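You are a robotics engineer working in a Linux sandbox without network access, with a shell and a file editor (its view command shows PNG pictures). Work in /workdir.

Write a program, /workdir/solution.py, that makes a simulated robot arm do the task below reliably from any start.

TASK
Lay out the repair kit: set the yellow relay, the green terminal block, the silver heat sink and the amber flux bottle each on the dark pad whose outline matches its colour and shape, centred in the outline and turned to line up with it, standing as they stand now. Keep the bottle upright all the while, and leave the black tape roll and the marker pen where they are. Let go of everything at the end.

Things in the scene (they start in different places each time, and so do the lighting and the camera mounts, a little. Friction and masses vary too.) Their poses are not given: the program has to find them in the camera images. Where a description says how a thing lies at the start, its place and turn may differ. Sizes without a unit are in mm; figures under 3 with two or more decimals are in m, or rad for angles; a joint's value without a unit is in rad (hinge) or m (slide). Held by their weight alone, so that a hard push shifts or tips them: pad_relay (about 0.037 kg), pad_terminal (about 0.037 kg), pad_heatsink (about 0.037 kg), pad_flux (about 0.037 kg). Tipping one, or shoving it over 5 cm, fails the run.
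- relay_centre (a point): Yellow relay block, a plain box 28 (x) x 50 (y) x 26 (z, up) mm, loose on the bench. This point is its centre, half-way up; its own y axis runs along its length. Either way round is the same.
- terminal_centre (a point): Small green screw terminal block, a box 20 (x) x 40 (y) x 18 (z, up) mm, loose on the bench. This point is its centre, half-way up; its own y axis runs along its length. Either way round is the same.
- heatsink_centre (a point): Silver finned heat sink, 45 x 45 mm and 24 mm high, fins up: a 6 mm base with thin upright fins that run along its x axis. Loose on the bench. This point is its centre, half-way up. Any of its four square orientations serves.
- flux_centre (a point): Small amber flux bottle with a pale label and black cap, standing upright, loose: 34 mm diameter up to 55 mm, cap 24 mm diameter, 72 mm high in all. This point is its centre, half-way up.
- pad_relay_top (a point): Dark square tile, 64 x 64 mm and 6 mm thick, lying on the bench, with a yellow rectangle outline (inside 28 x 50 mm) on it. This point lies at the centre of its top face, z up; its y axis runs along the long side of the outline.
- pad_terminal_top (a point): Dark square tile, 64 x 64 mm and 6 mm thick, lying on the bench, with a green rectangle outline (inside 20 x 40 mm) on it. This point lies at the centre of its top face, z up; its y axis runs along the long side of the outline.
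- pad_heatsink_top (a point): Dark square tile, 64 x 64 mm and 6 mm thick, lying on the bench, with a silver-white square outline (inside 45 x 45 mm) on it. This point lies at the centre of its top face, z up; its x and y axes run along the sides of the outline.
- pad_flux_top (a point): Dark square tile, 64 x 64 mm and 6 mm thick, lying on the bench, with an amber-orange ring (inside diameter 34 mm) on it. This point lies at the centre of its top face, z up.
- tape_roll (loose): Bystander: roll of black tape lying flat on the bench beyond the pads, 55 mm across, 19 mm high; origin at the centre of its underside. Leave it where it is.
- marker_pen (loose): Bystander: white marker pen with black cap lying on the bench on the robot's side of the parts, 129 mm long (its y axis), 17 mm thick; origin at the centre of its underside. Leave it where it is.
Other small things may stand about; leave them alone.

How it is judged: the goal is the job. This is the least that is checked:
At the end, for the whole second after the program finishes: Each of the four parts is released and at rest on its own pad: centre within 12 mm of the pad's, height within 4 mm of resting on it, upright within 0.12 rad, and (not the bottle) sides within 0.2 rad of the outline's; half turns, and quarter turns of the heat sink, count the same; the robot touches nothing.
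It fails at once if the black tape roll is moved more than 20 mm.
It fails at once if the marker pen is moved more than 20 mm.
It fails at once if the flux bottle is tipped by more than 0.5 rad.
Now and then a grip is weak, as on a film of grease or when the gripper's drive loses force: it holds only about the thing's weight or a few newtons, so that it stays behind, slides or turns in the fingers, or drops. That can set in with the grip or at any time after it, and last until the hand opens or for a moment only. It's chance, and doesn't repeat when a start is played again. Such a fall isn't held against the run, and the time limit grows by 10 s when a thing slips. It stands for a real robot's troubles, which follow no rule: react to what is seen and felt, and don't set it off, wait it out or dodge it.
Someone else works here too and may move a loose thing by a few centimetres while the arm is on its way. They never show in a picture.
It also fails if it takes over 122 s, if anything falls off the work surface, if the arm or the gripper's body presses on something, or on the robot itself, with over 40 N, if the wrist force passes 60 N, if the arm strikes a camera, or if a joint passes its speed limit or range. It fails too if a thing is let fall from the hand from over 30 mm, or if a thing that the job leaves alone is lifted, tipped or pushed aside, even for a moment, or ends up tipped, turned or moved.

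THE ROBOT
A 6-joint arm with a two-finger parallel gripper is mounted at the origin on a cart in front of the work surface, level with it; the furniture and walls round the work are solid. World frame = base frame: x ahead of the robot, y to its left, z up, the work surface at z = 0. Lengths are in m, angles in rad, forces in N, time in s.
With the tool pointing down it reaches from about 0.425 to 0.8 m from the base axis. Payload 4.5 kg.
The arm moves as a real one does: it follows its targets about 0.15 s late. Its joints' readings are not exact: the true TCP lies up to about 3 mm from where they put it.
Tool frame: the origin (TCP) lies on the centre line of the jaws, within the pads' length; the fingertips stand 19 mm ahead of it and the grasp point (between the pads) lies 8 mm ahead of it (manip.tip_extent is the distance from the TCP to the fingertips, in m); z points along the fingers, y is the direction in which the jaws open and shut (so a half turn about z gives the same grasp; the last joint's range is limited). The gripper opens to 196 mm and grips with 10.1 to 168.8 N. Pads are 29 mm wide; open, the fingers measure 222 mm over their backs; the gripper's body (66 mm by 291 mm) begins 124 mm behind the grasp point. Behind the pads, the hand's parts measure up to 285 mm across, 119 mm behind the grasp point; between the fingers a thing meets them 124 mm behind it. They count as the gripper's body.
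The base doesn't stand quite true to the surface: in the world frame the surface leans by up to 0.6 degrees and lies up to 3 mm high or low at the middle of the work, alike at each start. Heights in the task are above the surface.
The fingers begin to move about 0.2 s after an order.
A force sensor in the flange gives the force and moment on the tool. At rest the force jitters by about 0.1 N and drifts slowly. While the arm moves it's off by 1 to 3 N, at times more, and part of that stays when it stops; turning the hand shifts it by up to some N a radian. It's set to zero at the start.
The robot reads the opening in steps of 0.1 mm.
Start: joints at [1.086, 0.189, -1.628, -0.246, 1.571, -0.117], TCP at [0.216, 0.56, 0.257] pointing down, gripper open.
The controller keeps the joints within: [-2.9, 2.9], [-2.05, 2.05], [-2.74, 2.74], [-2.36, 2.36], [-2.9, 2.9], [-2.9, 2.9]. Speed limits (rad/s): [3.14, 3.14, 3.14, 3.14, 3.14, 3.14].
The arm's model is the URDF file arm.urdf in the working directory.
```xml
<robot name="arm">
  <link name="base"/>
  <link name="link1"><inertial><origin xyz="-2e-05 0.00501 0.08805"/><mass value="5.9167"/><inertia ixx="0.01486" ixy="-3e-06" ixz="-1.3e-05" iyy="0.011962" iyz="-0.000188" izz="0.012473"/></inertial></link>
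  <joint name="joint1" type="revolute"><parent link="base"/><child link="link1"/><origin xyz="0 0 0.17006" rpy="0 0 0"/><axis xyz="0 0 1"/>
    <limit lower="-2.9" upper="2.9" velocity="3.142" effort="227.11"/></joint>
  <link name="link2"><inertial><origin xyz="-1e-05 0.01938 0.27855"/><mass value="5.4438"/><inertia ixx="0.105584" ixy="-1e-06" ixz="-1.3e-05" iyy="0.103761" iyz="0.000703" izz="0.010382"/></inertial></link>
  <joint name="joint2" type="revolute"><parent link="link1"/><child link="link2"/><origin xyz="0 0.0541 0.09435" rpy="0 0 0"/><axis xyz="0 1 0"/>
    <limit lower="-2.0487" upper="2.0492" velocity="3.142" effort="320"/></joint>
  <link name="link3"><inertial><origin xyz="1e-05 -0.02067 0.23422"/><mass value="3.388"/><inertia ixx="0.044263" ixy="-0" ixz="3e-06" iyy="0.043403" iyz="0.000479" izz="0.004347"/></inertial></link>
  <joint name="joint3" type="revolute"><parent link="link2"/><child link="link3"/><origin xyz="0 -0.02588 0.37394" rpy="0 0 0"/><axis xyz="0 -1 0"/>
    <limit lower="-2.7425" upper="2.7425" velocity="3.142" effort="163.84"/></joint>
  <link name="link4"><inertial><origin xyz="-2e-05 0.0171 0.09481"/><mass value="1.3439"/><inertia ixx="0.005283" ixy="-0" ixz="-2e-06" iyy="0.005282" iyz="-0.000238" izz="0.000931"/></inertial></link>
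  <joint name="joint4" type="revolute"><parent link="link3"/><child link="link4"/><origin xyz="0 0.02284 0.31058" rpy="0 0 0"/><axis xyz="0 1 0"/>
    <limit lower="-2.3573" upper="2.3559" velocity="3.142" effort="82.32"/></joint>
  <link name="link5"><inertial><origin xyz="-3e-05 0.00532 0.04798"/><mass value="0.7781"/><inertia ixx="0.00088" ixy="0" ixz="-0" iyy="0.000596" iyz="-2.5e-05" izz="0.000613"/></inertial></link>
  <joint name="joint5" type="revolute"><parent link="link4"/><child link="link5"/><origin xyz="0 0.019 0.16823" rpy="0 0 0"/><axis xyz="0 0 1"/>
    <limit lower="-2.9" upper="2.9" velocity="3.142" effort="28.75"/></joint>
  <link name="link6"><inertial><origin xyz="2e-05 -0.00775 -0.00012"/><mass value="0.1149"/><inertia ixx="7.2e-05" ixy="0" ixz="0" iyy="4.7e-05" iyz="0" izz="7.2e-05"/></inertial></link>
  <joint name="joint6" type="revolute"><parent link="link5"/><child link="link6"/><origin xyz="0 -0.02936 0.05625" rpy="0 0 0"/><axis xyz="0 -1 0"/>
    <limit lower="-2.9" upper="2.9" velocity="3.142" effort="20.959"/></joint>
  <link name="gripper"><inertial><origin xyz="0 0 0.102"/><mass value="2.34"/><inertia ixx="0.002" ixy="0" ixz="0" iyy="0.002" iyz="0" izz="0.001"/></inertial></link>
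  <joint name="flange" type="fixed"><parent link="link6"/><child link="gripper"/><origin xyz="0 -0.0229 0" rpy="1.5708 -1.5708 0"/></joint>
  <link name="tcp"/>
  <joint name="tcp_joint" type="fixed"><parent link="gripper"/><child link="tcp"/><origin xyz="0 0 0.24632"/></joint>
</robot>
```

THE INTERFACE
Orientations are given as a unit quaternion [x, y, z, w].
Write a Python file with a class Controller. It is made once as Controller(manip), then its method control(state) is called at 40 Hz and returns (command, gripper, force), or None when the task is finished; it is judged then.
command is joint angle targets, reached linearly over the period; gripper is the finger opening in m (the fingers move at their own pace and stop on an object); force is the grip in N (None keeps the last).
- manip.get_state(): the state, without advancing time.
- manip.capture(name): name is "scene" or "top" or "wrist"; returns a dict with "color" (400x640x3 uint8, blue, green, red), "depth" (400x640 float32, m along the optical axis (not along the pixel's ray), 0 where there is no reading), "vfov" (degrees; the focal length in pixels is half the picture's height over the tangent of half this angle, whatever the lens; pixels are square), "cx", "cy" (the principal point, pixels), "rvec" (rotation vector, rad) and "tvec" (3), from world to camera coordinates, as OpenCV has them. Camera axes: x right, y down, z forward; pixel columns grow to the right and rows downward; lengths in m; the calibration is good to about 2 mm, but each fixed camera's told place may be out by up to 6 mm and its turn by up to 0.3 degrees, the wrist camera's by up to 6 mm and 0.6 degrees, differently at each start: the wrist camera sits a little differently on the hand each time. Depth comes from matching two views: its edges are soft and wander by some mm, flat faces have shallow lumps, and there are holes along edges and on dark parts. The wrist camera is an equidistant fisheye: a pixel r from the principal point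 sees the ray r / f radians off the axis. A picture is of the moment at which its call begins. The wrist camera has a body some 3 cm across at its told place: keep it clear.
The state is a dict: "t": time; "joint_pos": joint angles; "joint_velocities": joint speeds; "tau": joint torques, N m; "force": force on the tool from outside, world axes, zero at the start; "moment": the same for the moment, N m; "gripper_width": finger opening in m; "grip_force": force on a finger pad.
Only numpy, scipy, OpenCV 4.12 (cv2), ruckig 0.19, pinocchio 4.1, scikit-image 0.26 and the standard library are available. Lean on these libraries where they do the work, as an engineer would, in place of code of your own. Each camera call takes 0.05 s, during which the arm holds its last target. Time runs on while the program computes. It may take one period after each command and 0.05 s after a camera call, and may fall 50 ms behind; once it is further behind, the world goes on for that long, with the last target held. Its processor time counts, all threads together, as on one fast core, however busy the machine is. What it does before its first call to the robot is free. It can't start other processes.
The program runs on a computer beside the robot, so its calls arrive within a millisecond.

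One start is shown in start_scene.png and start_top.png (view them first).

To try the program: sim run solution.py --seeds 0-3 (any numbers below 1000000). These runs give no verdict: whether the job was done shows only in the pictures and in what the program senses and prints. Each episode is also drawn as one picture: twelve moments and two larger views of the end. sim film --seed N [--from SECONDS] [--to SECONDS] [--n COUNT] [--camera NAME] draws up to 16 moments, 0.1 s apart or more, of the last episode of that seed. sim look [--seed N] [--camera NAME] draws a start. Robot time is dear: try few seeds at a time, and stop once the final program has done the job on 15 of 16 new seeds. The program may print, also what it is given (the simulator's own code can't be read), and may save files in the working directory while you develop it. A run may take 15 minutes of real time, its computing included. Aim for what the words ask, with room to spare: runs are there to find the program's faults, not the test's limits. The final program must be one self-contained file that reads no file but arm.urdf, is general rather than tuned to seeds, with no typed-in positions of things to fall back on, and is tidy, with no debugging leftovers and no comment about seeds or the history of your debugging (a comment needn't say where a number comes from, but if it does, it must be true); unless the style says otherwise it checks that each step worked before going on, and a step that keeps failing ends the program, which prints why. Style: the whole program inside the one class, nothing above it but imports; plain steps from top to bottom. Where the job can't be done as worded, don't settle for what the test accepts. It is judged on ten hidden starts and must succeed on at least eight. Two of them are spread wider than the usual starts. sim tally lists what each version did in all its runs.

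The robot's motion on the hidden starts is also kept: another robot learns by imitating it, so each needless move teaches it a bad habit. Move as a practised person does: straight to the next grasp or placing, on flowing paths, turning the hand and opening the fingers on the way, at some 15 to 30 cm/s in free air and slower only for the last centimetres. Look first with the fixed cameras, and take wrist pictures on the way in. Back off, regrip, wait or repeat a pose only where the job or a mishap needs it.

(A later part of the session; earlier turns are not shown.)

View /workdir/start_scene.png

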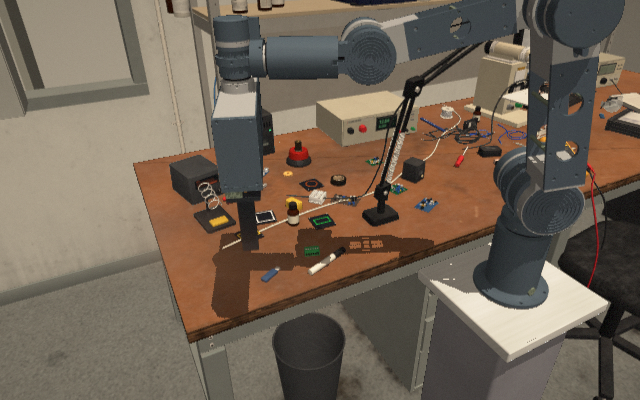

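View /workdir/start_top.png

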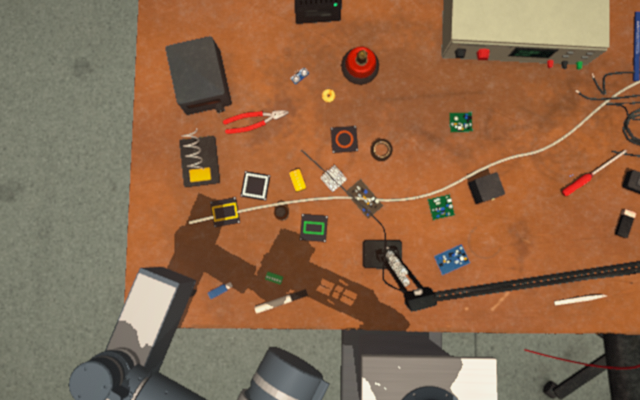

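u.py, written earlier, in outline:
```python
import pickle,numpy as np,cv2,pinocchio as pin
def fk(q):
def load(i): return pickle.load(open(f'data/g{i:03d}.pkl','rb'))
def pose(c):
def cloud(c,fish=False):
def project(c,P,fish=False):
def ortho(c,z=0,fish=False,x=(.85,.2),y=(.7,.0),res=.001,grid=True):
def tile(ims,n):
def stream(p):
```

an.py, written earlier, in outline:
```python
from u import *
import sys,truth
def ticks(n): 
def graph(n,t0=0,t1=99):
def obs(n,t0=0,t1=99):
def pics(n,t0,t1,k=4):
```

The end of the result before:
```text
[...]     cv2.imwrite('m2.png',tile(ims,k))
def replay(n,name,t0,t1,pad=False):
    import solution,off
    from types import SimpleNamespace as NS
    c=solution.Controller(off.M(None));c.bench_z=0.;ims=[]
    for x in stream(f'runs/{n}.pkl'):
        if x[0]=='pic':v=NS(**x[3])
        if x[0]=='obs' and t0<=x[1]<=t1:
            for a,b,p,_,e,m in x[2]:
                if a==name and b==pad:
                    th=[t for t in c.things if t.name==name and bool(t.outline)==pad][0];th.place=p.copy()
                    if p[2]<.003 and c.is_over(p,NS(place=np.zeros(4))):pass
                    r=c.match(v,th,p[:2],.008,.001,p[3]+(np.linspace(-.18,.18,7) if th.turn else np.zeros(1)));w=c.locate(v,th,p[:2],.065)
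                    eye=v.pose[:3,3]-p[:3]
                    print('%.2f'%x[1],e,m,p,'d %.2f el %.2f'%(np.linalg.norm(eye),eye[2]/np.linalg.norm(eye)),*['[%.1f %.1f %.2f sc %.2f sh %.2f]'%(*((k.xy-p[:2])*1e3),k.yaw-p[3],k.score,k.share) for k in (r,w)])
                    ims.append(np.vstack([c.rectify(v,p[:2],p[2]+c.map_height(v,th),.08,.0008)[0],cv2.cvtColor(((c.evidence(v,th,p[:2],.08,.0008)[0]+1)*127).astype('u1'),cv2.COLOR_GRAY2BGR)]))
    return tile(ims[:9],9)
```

```bash
cd /workdir && export OMP_NUM_THREADS=1 OPENBLAS_NUM_THREADS=1 && cp solution.py sol_v1.py && ls runs && cat > t6.py <<'E'
from u import *
import glob
rows=[]
for f in sorted(glob.glob('runs/*.pkl')):
    for x in stream(f):
        if x[0]=='pic': eye=x[3]['pose'][:3,3]
        if x[0]=='obs':
            for a,b,p,q,e,m in x[2]:
                if b or not(e or m): continue
                top={'relay':.026,'terminal':.018,'heat sink':.024,'bottle':.072}[a]
                v=eye-p[:3];d=np.linalg.norm(v)
                rows.append((a,v[2]/d,(v[2]-top)/d,d,np.hypot(*(q-p)[:2])*1e3,abs(q[3]-p[3]),m,f,x[1]))
for n in('relay','terminal','heat sink','bottle'):
    R=[r for r in rows if r[0]==n];print(n,len(R))
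    for lo,hi in((0,.2),(.2,.25),(.25,.3),(.3,.4),(.4,.6),(.6,1)):
        S=[r for r in R if lo<=r[2]<hi]
        if S: print('  ',lo,hi,len(S),'dxy',np.round(np.percentile([r[4] for r in S],[50,90,100]),1),'dyaw',np.round(np.percentile([r[5] for r in S],[50,90,100]),2),'miss',sum(r[6]>0 for r in S))
for r in rows:
    if r[4]>4 or r[5]>.06 or r[6]: print(r[0],*['%.2f'%v for v in r[1:7]],r[7],'%.1f'%r[8])
E
python3 t6.py
```

```text
12983.pkl
12983.pklx
34072.pkl
34072.pklx
35978.pkl
35978.pklx
4285.pkl
4285.pklx
46600.pkl
46600.pklx
58148.pkl
58148.pklx
relay 126
   0.25 0.3 2 dxy [0.4 0.5 0.5] dyaw [0.01 0.02 0.02] miss 0
   0.3 0.4 7 dxy [0.4 1.7 2.9] dyaw [0.03 0.12 0.17] miss 0
   0.4 0.6 19 dxy [ 0.4  1.1 18.2] dyaw [0.02 0.05 0.07] miss 0
   0.6 1 98 dxy [ 0.4  1.  19.3] dyaw [0.01 0.02 0.05] miss 0
terminal 93
   0.25 0.3 3 dxy [1.  4.  4.7] dyaw [0.03 0.07 0.08] miss 0
   0.3 0.4 5 dxy [0.2 2.5 3.9] dyaw [0.01 0.02 0.02] miss 0
   0.4 0.6 18 dxy [0.5 1.3 3. ] dyaw [0.03 0.05 0.08] miss 0
   0.6 1 67 dxy [0.4 1.  4.1] dyaw [0.01 0.03 0.07] miss 0
heat sink 70
   0.2 0.25 1 dxy [5.6 5.6 5.6] dyaw [0.11 0.11 0.11] miss 0
   0.25 0.3 2 dxy [0.3 0.4 0.5] dyaw [0.01 0.01 0.01] miss 0
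   0.3 0.4 8 dxy [0.4 2.3 5.8] dyaw [0.01 0.04 0.05] miss 0
   0.4 0.6 27 dxy [0.6 4.1 7.9] dyaw [0.02 0.06 0.1 ] miss 0
   0.6 1 32 dxy [0.4 2.2 5.7] dyaw [0.01 0.03 0.09] miss 0
bottle 92
   0 0.2 10 dxy [ 9.1 66.8 67.4] dyaw [0. 0. 0.] miss 0
   0.2 0.25 4 dxy [0.6 1.6 2. ] dyaw [0. 0. 0.] miss 0
   0.25 0.3 7 dxy [0.3 0.5 0.8] dyaw [0. 0. 0.] miss 0
   0.3 0.4 8 dxy [ 0.5 17.2 55.8] dyaw [0. 0. 0.] miss 0
   0.4 0.6 39 dxy [0.4 1.5 5.4] dyaw [0. 0. 0.] miss 0
   0.6 1 23 dxy [0.5 1.1 1.6] dyaw [0. 0. 0.] miss 0
relay 0.91 0.83 0.36 19.29 0.01 0.00 runs/34072.pkl 2.0
heat sink 0.85 0.77 0.29 5.69 0.06 0.00 runs/34072.pkl 3.5
heat sink 0.84 0.76 0.29 5.16 0.09 0.00 runs/34072.pkl 6.2
bottle 0.68 0.45 0.33 5.40 0.00 0.00 runs/34072.pkl 6.6
bottle 0.35 0.10 0.29 31.70 0.00 0.00 runs/34072.pkl 7.3
bottle 0.41 0.13 0.26 31.83 0.00 0.00 runs/34072.pkl 8.7
relay 0.45 0.36 0.31 0.93 0.17 0.00 runs/34072.pkl 11.9
terminal 0.31 0.26 0.38 4.71 0.08 0.00 runs/34072.pkl 12.3
heat sink 0.50 0.42 0.31 0.72 0.06 0.00 runs/34072.pkl 13.8
relay 0.67 0.58 0.28 0.19 0.07 0.00 runs/34072.pkl 14.1
terminal 0.51 0.46 0.35 2.13 0.08 0.00 runs/34072.pkl 16.4
terminal 0.60 0.55 0.36 0.25 0.06 0.00 runs/34072.pkl 19.2
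terminal 0.67 0.61 0.29 0.99 0.07 0.00 runs/35978.pkl 4.6
bottle 0.34 -0.00 0.21 69.68 0.00 0.00 runs/4285.pkl 9.8
bottle 0.34 0.08 0.28 13.92 0.00 0.00 runs/4285.pkl 11.1
bottle 0.57 0.32 0.28 55.83 0.00 0.00 runs/4285.pkl 11.9
heat sink 0.64 0.56 0.34 4.17 0.02 0.00 runs/46600.pkl 1.8
relay 0.57 0.50 0.38 18.19 0.05 0.00 runs/46600.pkl 1.8
bottle 0.38 0.18 0.35 4.18 0.00 0.00 runs/46600.pkl 3.9
bottle 0.32 0.09 0.32 66.74 0.00 0.00 runs/46600.pkl 5.0
heat sink 0.32 0.23 0.26 5.61 0.11 0.00 runs/46600.pkl 6.1
heat sink 0.46 0.38 0.31 5.80 0.05 0.00 runs/46600.pkl 6.5
bottle 0.38 0.19 0.39 67.43 0.00 0.00 runs/46600.pkl 6.5
heat sink 0.62 0.55 0.34 4.11 0.10 0.00 runs/58148.pkl 2.0
relay 0.40 0.32 0.31 2.86 0.08 0.00 runs/58148.pkl 4.3
terminal 0.88 0.81 0.27 4.13 0.01 0.00 runs/58148.pkl 7.1
heat sink 0.55 0.47 0.29 7.00 0.05 0.00 runs/58148.pkl 14.6
heat sink 0.55 0.47 0.30 7.91 0.06 0.00 runs/58148.pkl 28.0
```

```bash
cd /workdir && export OMP_NUM_THREADS=1 OPENBLAS_NUM_THREADS=1 && python3 -c "
from an import *
a=replay(34072,'heat sink',1.9,7.5);b=replay(58148,'heat sink',1.9,8);c=replay(46600,'heat sink',1.7,7)
W=max(x.shape[1] for x in(a,b,c));cv2.imwrite('m.png',np.vstack([np.pad(x,((0,0),(0,W-x.shape[1]),(0,0))) for x in(a,b,c)]))"
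```

```text
1.98 False 0 [ 0.4907  0.3141 -0.0006  1.0904] d 0.41 el 0.81 [6.7 1.3 0.18 sc 0.77 sh 0.19] [-65.6 45.9 -1.01 sc 0.50 sh 0.43]
3.19 False 0 [ 0.4907  0.3141 -0.0006  1.0904] d 0.33 el 0.85 [3.9 -1.1 0.00 sc 0.91 sh 0.49] [3.9 -1.3 0.01 sc 0.90 sh 0.49]
3.54 True 0 [ 0.4907  0.3141 -0.0006  1.0904] d 0.29 el 0.85 [5.3 -0.2 0.05 sc 0.85 sh 0.96] [5.1 -0.1 0.05 sc 0.85 sh 0.95]
6.23 True 0 [ 0.5207  0.2841 -0.0006  1.3577] d 0.29 el 0.84 [-0.7 -1.1 -0.07 sc 0.87 sh 0.91] [-0.8 -1.3 -0.07 sc 0.87 sh 0.91]
6.58 True 0 [0.5185 0.2794 0.0009 1.2725] d 0.30 el 0.73 [2.4 4.5 0.06 sc 0.80 sh 1.00] [2.6 4.1 0.05 sc 0.81 sh 1.00]
6.93 True 0 [0.5195 0.2798 0.0008 1.3042] d 0.28 el 0.57 [1.5 6.5 0.03 sc 0.70 sh 1.00] [1.5 6.3 0.03 sc 0.71 sh 1.00]
7.28 True 0 [0.5199 0.2801 0.0007 1.3185] d 0.26 el 0.39 [1.2 5.8 0.03 sc 0.69 sh 1.00] [0.6 6.0 0.02 sc 0.70 sh 1.00]
1.99 True 0 [ 0.3288  0.3229 -0.0004  1.0959] d 0.34 el 0.62 [0.9 1.0 -0.09 sc 0.83 sh 1.00] [0.5 1.0 -0.09 sc 0.83 sh 1.00]
2.34 True 0 [0.3328 0.322  0.0006 0.9937] d 0.29 el 0.51 [-4.9 2.4 0.05 sc 0.67 sh 1.00] [-5.4 2.0 0.04 sc 0.67 sh 1.00]
2.69 True 0 [0.3326 0.3217 0.0004 1.0319] d 0.26 el 0.40 [-2.9 2.2 0.05 sc 0.64 sh 1.00] [-3.0 2.2 0.03 sc 0.64 sh 1.00]
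6.76 True 0 [ 0.6402  0.2033  0.0064 -0.0364] d 0.29 el 0.49 [0.5 8.5 0.07 sc 0.70 sh 1.00] [0.3 7.3 0.05 sc 0.71 sh 1.00]
7.11 True 0 [0.6416 0.2043 0.0062 0.0146] d 0.36 el 0.64 [-1.5 2.6 0.03 sc 0.81 sh 0.76] [-1.5 2.8 0.05 sc 0.83 sh 0.75]
7.46 False 0 [0.6409 0.2036 0.0064 0.0388] d 0.37 el 0.65 [8.5 8.5 0.18 sc 0.98 sh 0.01] [11.2 24.1 1.32 sc 0.81 sh 0.17]
1.80 True 0 [ 0.3898  0.4209 -0.0015  0.0869] d 0.34 el 0.64 [3.3 2.4 0.02 sc 0.82 sh 1.00] [3.3 2.3 0.02 sc 0.83 sh 1.00]
2.15 True 0 [0.3935 0.4189 0.0003 0.1086] d 0.27 el 0.38 [-0.1 6.6 0.03 sc 0.66 sh 1.00] [-0.4 6.4 0.03 sc 0.67 sh 1.00]
6.13 True 0 [ 0.6677  0.1336  0.0061 -0.1439] d 0.26 el 0.32 [6.0 6.3 0.11 sc 0.68 sh 0.87] [5.4 5.7 0.09 sc 0.69 sh 0.87]
6.48 True 0 [ 0.6733  0.1341  0.006  -0.0333] d 0.31 el 0.46 [-5.3 5.6 -0.05 sc 0.80 sh 1.00] [-5.1 6.2 -0.06 sc 0.80 sh 1.00]
6.83 True 0 [ 0.6675  0.1341  0.0063 -0.0826] d 0.36 el 0.50 [-0.3 4.4 -0.00 sc 0.83 sh 1.00] [-0.5 4.4 0.01 sc 0.84 sh 1.00]
```

View /workdir/m.png

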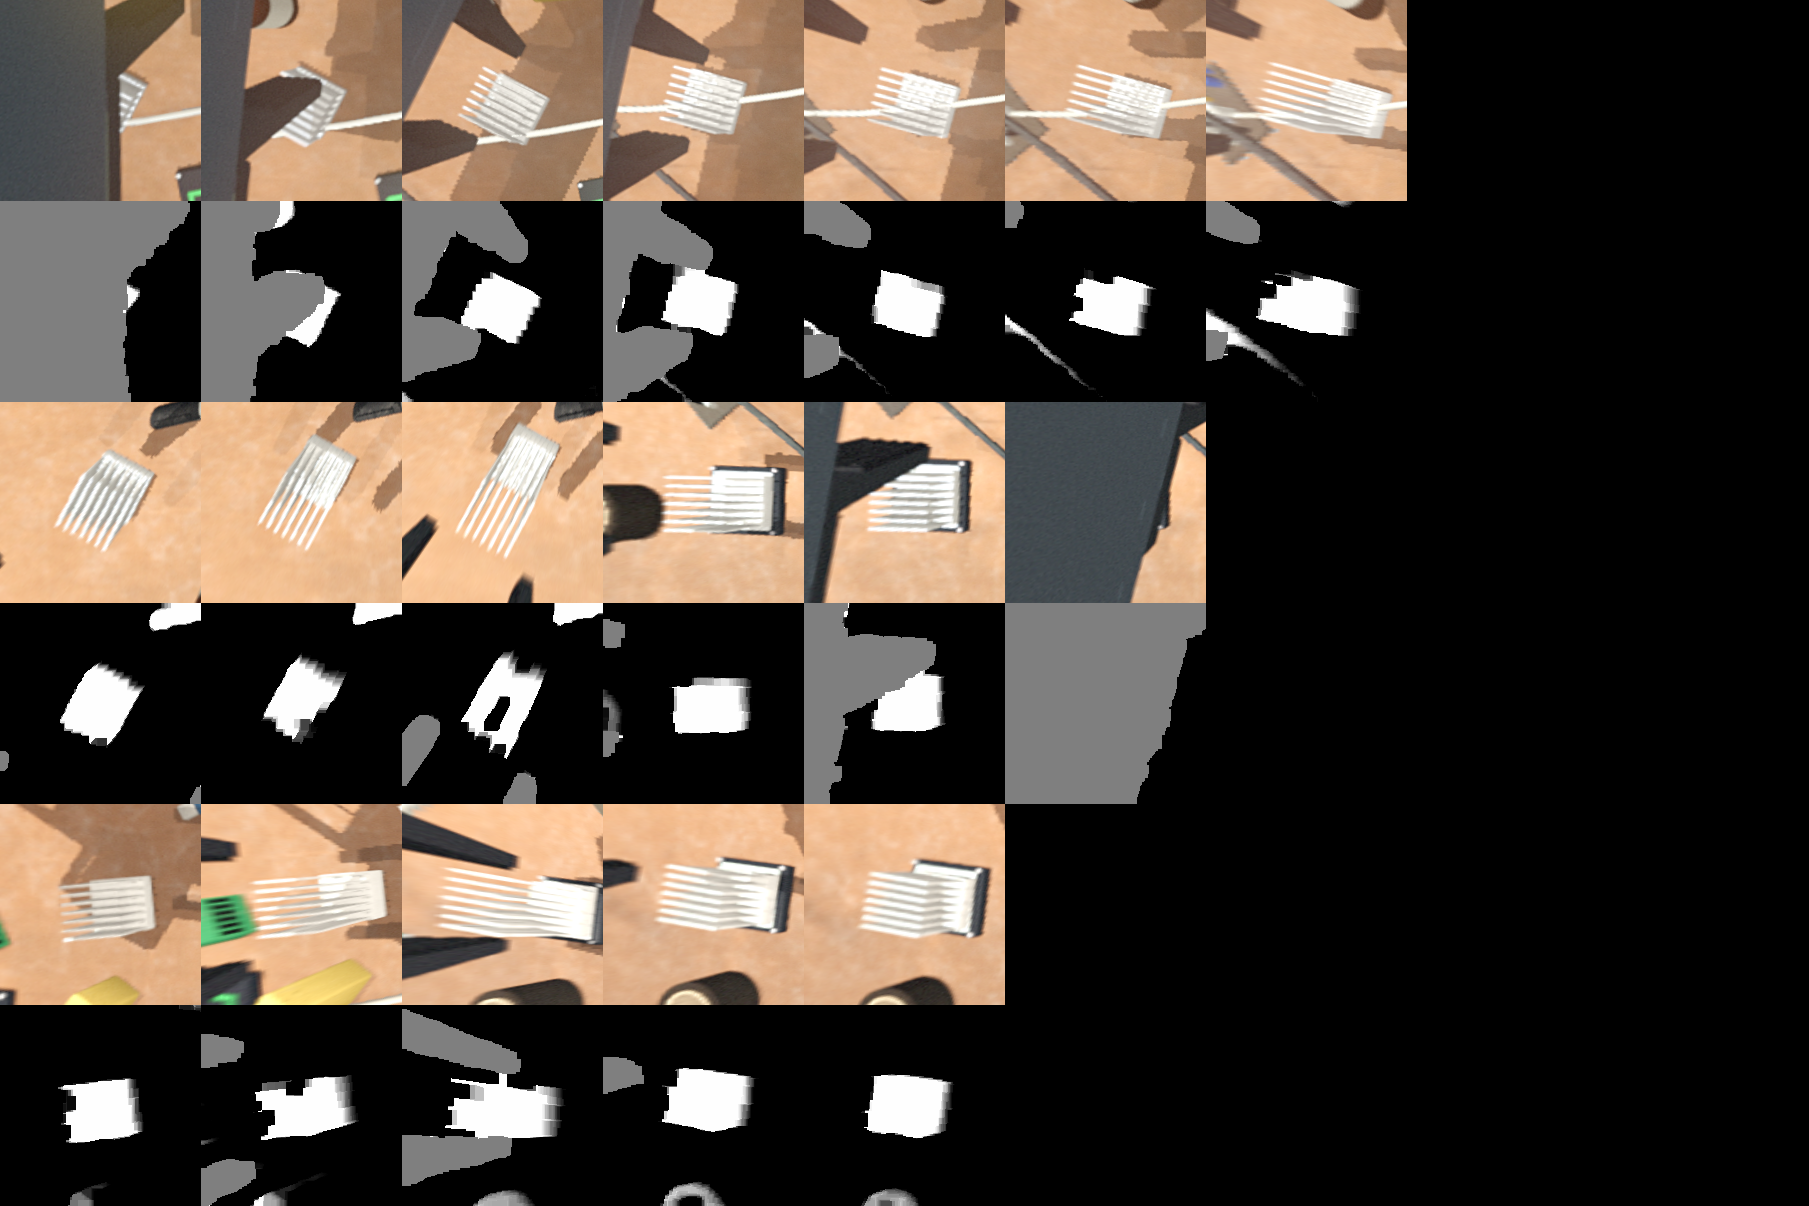

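```bash
cd /workdir && export OMP_NUM_THREADS=1 OPENBLAS_NUM_THREADS=1 && cat > t7.py <<'E'
from u import *
import glob,solution,off,importlib
from types import SimpleNamespace as NS
C=solution.Controller
class C2(C):
    def evidence(self, view, thing, middle, half, step):
        found,visible,points=super().evidence(view,thing,middle,half,step)
        color,_=self.rectify(view, middle, thing.place[2] + self.map_height(view, thing), half, step)
        c=self.colour_classes(color)
        own=c.grey*self.ramp(c.light-np.percentile(c.light,70),-1.0,-0.7)
        own=cv2.morphologyEx(own.astype(np.float32),cv2.MORPH_CLOSE,np.ones(self.window(0.003,step)))
        return ((2*own-1)*visible).astype(np.float32),visible,points
    def template(self, view, thing, middle, yaw, step):
        top=thing.size[2]
        half, eye = thing.size[:2] / 2, view.pose[:3, 3] - (*middle, thing.place[2])
        rings = [(0.0, half+self.OUTLINE_WIDTH*(thing.place[2]>.003)), (top, half)]
        level = self.map_height(view, thing)
        shapes = [np.vstack([eye[:2] + (self.footprint(*(size + grow), yaw, False) - eye[:2])
                             * (eye[2] - level) / (eye[2] - z) for z, size in rings]) for grow in (0.007, 0.0)]
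        radius = int(min(np.abs(shapes[0]).max(), 0.08) / step) + 2
        masks = []
        for shape in shapes:
            fine = np.zeros((3 * (2 * radius + 1),) * 2, np.uint8)
            corners = np.rint((shape[:, ::-1] / step + radius) * 48 + 16).astype(np.int32)
            cv2.fillConvexPoly(fine, cv2.convexHull(corners), 255, shift=4)
            masks.append(cv2.resize(fine, None, fx=1 / 3, fy=1 / 3, interpolation=cv2.INTER_AREA).astype(np.float32))
        on = masks[1] - sum(masks[2:])
        beside = masks[0] - on
        return on / on.sum() / 2 - beside / beside.sum() / 2
a,b=C(off.M(None)),C2(off.M(None));a.bench_z=b.bench_z=0.
for f in sorted(glob.glob('runs/*.pkl')):
    print(f);pad=None
    for x in stream(f):
        if x[0]=='pic':v=NS(**x[3])
        if x[0]=='all': pad=x[3][2]['place']
        if x[0]=='obs':
            for n,isp,p,q,e,m in x[2]:
                if n=='heat sink' and not isp and e:
                    th=a.parts[2];th.place=q.copy();eye=v.pose[:3,3]-q[:3];s='%5.2f el %.2f'%(x[1],eye[2]/np.linalg.norm(eye))
                    ref=pad if q[2]>.003 else np.zeros(4)
                    for c in(a,b):
                        r=c.match(v,th,q[:2],.01,.001,q[3]+np.linspace(-.18,.18,7));xy=c.fit_sides(v,th,r)
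                        s+=' | %6.1f %6.1f (%6.1f %6.1f) %5.2f sc %.2f sh %.2f'%(*((r.xy-ref[:2])*1e3),*((xy-ref[:2])*1e3),c.wrap(r.yaw-ref[3],np.pi/2),r.score,r.share)
                    print(s)
E
python3 t7.py
```

```text
runs/12983.pkl
 1.51 el 0.96 |  427.7  463.9 ( 427.7  463.9) -0.50 sc 0.84 sh 1.00 |  428.6  463.5 ( 428.6  463.5) -0.48 sc 0.76 sh 1.00
 1.86 el 0.99 |  429.9  463.2 ( 429.9  463.2) -0.49 sc 0.87 sh 1.00 |  430.4  463.3 ( 430.4  463.3) -0.48 sc 0.69 sh 1.00
 2.21 el 0.89 |  430.9  462.8 ( 430.9  462.8) -0.49 sc 0.84 sh 1.00 |  430.8  462.2 ( 430.8  462.2) -0.48 sc 0.77 sh 1.00
 3.31 el 0.86 |  430.8  462.5 ( 430.8  462.5) -0.51 sc 0.85 sh 1.00 |  430.6  462.1 ( 430.6  462.1) -0.49 sc 0.75 sh 1.00
 3.66 el 0.92 |  430.8  463.2 ( 430.8  463.2) -0.47 sc 0.88 sh 1.00 |  431.2  463.3 ( 431.2  463.3) -0.49 sc 0.80 sh 1.00
 4.01 el 0.94 |  430.5  463.8 ( 430.5  463.8) -0.46 sc 0.89 sh 1.00 |  430.8  463.7 ( 430.8  463.7) -0.48 sc 0.80 sh 1.00
 5.10 el 0.93 |  430.4  463.7 ( 430.4  463.7) -0.49 sc 0.90 sh 1.00 |  430.6  463.6 ( 430.6  463.6) -0.48 sc 0.78 sh 1.00
 5.45 el 0.97 |  430.5  462.9 ( 430.5  462.9) -0.47 sc 0.90 sh 0.99 |  430.9  463.5 ( 430.9  463.5) -0.48 sc 0.80 sh 0.98
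 8.07 el 0.93 |  431.0  462.7 ( 431.0  462.7) -0.48 sc 0.88 sh 0.95 |  431.5  464.0 ( 431.5  464.0) -0.48 sc 0.85 sh 0.90
 8.43 el 0.87 |  431.2  464.0 ( 431.2  464.0) -0.50 sc 0.89 sh 1.00 |  431.2  464.1 ( 431.2  464.1) -0.48 sc 0.82 sh 1.00
 9.68 el 0.87 |  431.2  463.8 ( 431.2  463.8) -0.49 sc 0.89 sh 1.00 |  431.2  464.2 ( 431.2  464.2) -0.48 sc 0.83 sh 1.00
12.03 el 0.98 |  430.8  463.7 ( 430.8  463.7) -0.48 sc 0.88 sh 1.00 |  430.5  463.0 ( 430.5  463.0) -0.48 sc 0.69 sh 1.00
12.38 el 0.98 |  430.8  463.9 ( 430.8  463.9) -0.51 sc 0.88 sh 1.00 |  430.2  463.4 ( 430.2  463.4) -0.48 sc 0.73 sh 1.00
13.55 el 0.98 |  430.9  463.8 ( 430.9  463.8) -0.49 sc 0.87 sh 1.00 |  430.2  463.3 ( 430.2  463.3) -0.48 sc 0.74 sh 1.00
13.90 el 0.86 |  429.5  464.1 ( 429.5  464.1) -0.48 sc 0.84 sh 1.00 |  429.1  463.7 ( 429.1  463.7) -0.47 sc 0.72 sh 1.00
14.25 el 0.49 |  427.4  464.4 ( 432.2  462.1) -0.45 sc 0.66 sh 1.00 |  427.4  464.1 ( 432.1  461.8) -0.46 sc 0.52 sh 1.00
18.32 el 0.54 |    0.2    3.2 (   0.3   -1.7)  0.03 sc 0.65 sh 1.00 |    2.6    1.9 (   2.2   -1.9) -0.09 sc 0.50 sh 1.00
runs/34072.pkl
 3.54 el 0.85 |  496.0  315.0 ( 496.0  315.0) -0.41 sc 0.81 sh 0.95 |  495.1  315.0 ( 495.1  315.0) -0.49 sc 0.64 sh 0.97
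 6.23 el 0.83 |  520.1  284.3 ( 518.8  280.2) -0.30 sc 0.81 sh 0.91 |  520.0  282.9 ( 518.8  278.4) -0.27 sc 0.66 sh 0.91
 6.58 el 0.73 |  521.0  283.5 ( 520.2  280.1) -0.24 sc 0.81 sh 1.00 |  520.0  283.4 ( 519.2  280.4) -0.25 sc 0.61 sh 1.00
 6.93 el 0.57 |  522.0  285.8 ( 521.0  280.6) -0.21 sc 0.71 sh 1.00 |  520.4  284.2 ( 519.5  280.5) -0.26 sc 0.68 sh 1.00
 7.28 el 0.39 |  521.3  285.0 ( 520.1  279.6) -0.22 sc 0.70 sh 1.00 |  520.5  285.4 ( 519.2  279.9) -0.24 sc 0.57 sh 1.00
 8.73 el 0.41 |  521.2  285.0 ( 519.9  279.8) -0.25 sc 0.72 sh 1.00 |  519.9  281.5 ( 519.5  279.5) -0.23 sc 0.58 sh 1.00
 9.36 el 0.56 |  521.5  284.9 ( 520.6  280.6) -0.22 sc 0.76 sh 1.00 |  520.3  283.4 ( 519.6  280.6) -0.25 sc 0.68 sh 1.00
10.24 el 0.45 |  520.5  285.6 ( 519.0  279.9) -0.25 sc 0.77 sh 1.00 |  520.4  285.1 ( 519.1  279.7) -0.23 sc 0.62 sh 1.00
13.44 el 0.43 |    1.3    5.2 (   0.3   -0.2)  0.03 sc 0.69 sh 0.95 |    1.2   10.3 (   1.2   10.3) -0.08 sc 0.37 sh 0.96
13.79 el 0.50 |    1.2    5.9 (   0.5    0.3)  0.12 sc 0.79 sh 1.00 |   -1.1   10.5 (  -1.1   10.5) -0.02 sc 0.43 sh 1.00
14.14 el 0.50 |    0.7    4.7 (  -0.2   -0.0)  0.03 sc 0.84 sh 1.00 |   -2.6    6.2 (  -4.0    0.8) -0.02 sc 0.50 sh 1.00
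19.19 el 0.51 |   -0.1    6.1 (  -0.8    1.3)  0.08 sc 0.80 sh 1.00 |   -4.2    7.0 (  -5.4    2.3) -0.03 sc 0.49 sh 1.00
runs/35978.pkl
 1.89 el 0.78 |  325.7  351.4 ( 323.5  349.1) -0.76 sc 0.85 sh 1.00 |  325.8  350.9 ( 323.7  348.8)  0.76 sc 0.79 sh 1.00
 2.24 el 0.66 |  327.5  351.4 ( 324.5  348.5) -0.79 sc 0.82 sh 1.00 |  326.4  351.4 ( 324.0  349.1)  0.76 sc 0.79 sh 1.00
 6.21 el 0.67 |   -0.4    3.5 (   0.1   -0.0) -0.02 sc 0.82 sh 0.99 |    0.2    2.0 (   0.4    0.2) -0.09 sc 0.59 sh 0.98
 6.56 el 0.75 |   -1.2    5.1 (  -0.3   -0.4) -0.00 sc 0.80 sh 0.94 |   -0.1    2.6 (   0.2   -0.6) -0.09 sc 0.60 sh 0.94
 6.91 el 0.75 |   -1.4    3.2 (  -0.7   -0.5)  0.04 sc 0.84 sh 1.00 |   -1.2    1.3 (  -1.0   -0.6) -0.04 sc 0.63 sh 1.00
16.34 el 0.66 |   -0.9    4.6 (   0.3   -0.3)  0.07 sc 0.85 sh 1.00 |   -0.7    1.9 (  -0.4   -0.8) -0.04 sc 0.62 sh 0.99
17.50 el 0.68 |   -0.9    3.3 (  -0.2   -0.8)  0.02 sc 0.86 sh 1.00 |   -0.8    1.9 (  -0.4   -1.0) -0.03 sc 0.61 sh 0.99
17.85 el 0.61 |   -0.2    3.8 (   0.4    0.8)  0.01 sc 0.85 sh 0.99 |   -0.4    1.7 (   2.0    1.1) -0.03 sc 0.64 sh 0.98
runs/4285.pkl
 2.23 el 0.97 |  295.3  354.4 ( 295.3  354.4) -0.51 sc 0.85 sh 0.99 |  295.0  354.1 ( 295.0  354.1) -0.51 sc 0.80 sh 0.99
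 6.12 el 0.96 |    0.4   -0.1 (   0.4   -0.1) -0.02 sc 0.87 sh 0.91 |    0.3    1.7 (   0.3    1.7)  0.01 sc 0.60 sh 0.92
 6.47 el 0.89 |    0.6    0.2 (   0.6    0.2) -0.03 sc 0.90 sh 1.00 |    0.2    1.3 (   0.2    1.3)  0.03 sc 0.62 sh 1.00
 6.82 el 0.63 |    0.4    0.1 (   2.3   -0.4) -0.05 sc 0.92 sh 1.00 |    1.2    0.5 (   2.4    0.3)  0.04 sc 0.59 sh 1.00
14.89 el 0.85 |    0.2    0.0 (   0.2    0.0) -0.03 sc 0.90 sh 1.00 |   -0.1    0.7 (  -0.1    0.7) -0.01 sc 0.59 sh 1.00
16.09 el 0.83 |    0.6    0.3 (   0.6    0.3) -0.02 sc 0.90 sh 1.00 |   -0.1    1.1 (  -0.1    1.1) -0.01 sc 0.57 sh 1.00
16.44 el 0.88 |    0.5    0.2 (   0.5    0.2) -0.03 sc 0.89 sh 1.00 |   -0.0    1.3 (  -0.0    1.3) -0.01 sc 0.60 sh 1.00
16.79 el 0.82 |   -0.1    0.2 (  -0.1    0.2) -0.06 sc 0.89 sh 1.00 |   -0.5    0.7 (  -0.5    0.7)  0.00 sc 0.63 sh 1.00
18.67 el 0.88 |    0.1    0.2 (   0.1    0.2) -0.02 sc 0.89 sh 1.00 |   -0.6    0.3 (  -0.6    0.3) -0.00 sc 0.61 sh 0.98
19.02 el 0.97 |    1.3    1.0 (   1.3    1.0) -0.01 sc 0.86 sh 0.99 |    0.8    2.9 (   0.8    2.9)  0.02 sc 0.54 sh 1.00
19.37 el 0.98 |    1.3   -0.2 (   1.3   -0.2) -0.01 sc 0.88 sh 1.00 |    0.3    0.1 (   0.3    0.1) -0.01 sc 0.59 sh 1.00
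20.74 el 0.99 |    0.9    0.1 (   0.9    0.1) -0.01 sc 0.86 sh 1.00 |    0.4    0.4 (   0.4    0.4) -0.00 sc 0.60 sh 1.00
runs/46600.pkl
 1.80 el 0.63 |  392.7  425.3 ( 393.4  419.2)  0.11 sc 0.75 sh 1.00 |  392.8  423.1 ( 393.2  418.7)  0.09 sc 0.85 sh 1.00
 2.15 el 0.38 |  393.3  425.7 ( 394.2  419.7)  0.15 sc 0.67 sh 1.00 |  392.8  423.6 ( 393.1  419.4)  0.08 sc 0.78 sh 1.00
 6.13 el 0.32 |    5.5    5.8 (   5.3    0.2)  0.10 sc 0.69 sh 0.87 |    0.4    1.2 (   0.3    0.0)  0.02 sc 0.63 sh 0.89
 6.48 el 0.45 |    0.4    7.2 (  -0.2    0.5)  0.05 sc 0.79 sh 1.00 |   -1.0    2.9 (  -1.5    0.1) -0.02 sc 0.63 sh 1.00
 6.83 el 0.50 |   -0.6    4.8 (  -1.0   -0.7)  0.07 sc 0.83 sh 1.00 |   -1.9    2.2 (  -2.4   -0.8) -0.02 sc 0.65 sh 1.00
 7.18 el 0.55 |   -1.2    4.0 (  -1.7   -1.2)  0.04 sc 0.83 sh 1.00 |   -2.7    0.9 (  -3.1   -1.2) -0.02 sc 0.67 sh 1.00
 7.53 el 0.59 |   -3.1    4.9 (  -3.1    0.1)  0.14 sc 0.82 sh 0.72 |   -3.4    2.3 (  -3.6   -0.0)  0.04 sc 0.69 sh 0.76
 8.86 el 0.57 |   -0.9    4.1 (  -1.5   -0.9)  0.03 sc 0.82 sh 1.00 |    0.6    3.0 (  -0.1   -1.1) -0.02 sc 0.62 sh 1.00
12.18 el 0.45 |   -1.7    4.9 (   0.7   -0.2) -0.05 sc 0.82 sh 0.99 |   -0.9    0.5 (   0.8   -0.2) -0.02 sc 0.65 sh 0.95
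runs/58148.pkl
 1.99 el 0.61 |  329.6  324.0 ( 332.7  322.0) -0.57 sc 0.79 sh 1.00 |  329.8  324.0 ( 332.8  322.4) -0.49 sc 0.74 sh 1.00
 2.34 el 0.51 |  327.5  324.2 ( 332.2  321.5) -0.53 sc 0.68 sh 1.00 |  330.4  324.1 ( 333.3  322.5) -0.50 sc 0.77 sh 1.00
 2.69 el 0.40 |  330.0  323.3 ( 333.5  321.5) -0.46 sc 0.64 sh 1.00 |  329.9  323.5 ( 333.5  321.6) -0.49 sc 0.78 sh 1.00
 6.76 el 0.49 |    0.8    7.5 (   1.1    1.2)  0.08 sc 0.72 sh 1.00 |   -0.2    1.9 (  -0.2    0.6) -0.01 sc 0.65 sh 1.00
 7.11 el 0.64 |    0.1    4.2 (   0.5   -0.2)  0.11 sc 0.81 sh 0.75 |    0.9    1.9 (   0.9   -0.5)  0.05 sc 0.62 sh 0.75
12.19 el 0.63 |    0.8    4.2 (   0.9    0.7)  0.08 sc 0.83 sh 0.83 |   -0.2    1.8 (  -0.2    0.4)  0.01 sc 0.59 sh 0.85
12.54 el 0.49 |    0.6    5.8 (   0.9    0.9)  0.09 sc 0.77 sh 1.00 |    0.4    3.1 (   0.3    0.5)  0.01 sc 0.63 sh 1.00
14.56 el 0.54 |    0.7   -2.1 (   0.3   -6.8) -0.05 sc 0.82 sh 1.00 |    0.1   -1.7 (  -0.5   -6.8) -0.07 sc 0.58 sh 1.00
25.51 el 0.58 |    0.9   -1.7 (   0.3   -6.8) -0.08 sc 0.83 sh 0.84 |   -1.0   -0.5 (  -1.7   -6.5) -0.07 sc 0.58 sh 0.89
25.86 el 0.49 |    1.2   -3.1 (   0.8   -6.6) -0.07 sc 0.81 sh 1.00 |    0.5   -3.3 (  -0.0   -6.4) -0.13 sc 0.61 sh 1.00
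27.96 el 0.54 |    0.8   -2.2 (   0.3   -7.5) -0.06 sc 0.80 sh 1.00 |    0.4   -2.3 (  -0.2   -7.6) -0.08 sc 0.55 sh 1.00
28.31 el 0.58 |    0.4   -4.0 (  -0.1   -8.9) -0.07 sc 0.82 sh 1.00 |   -0.4   -0.9 (  -0.8   -8.0) -0.02 sc 0.54 sh 1.00
```

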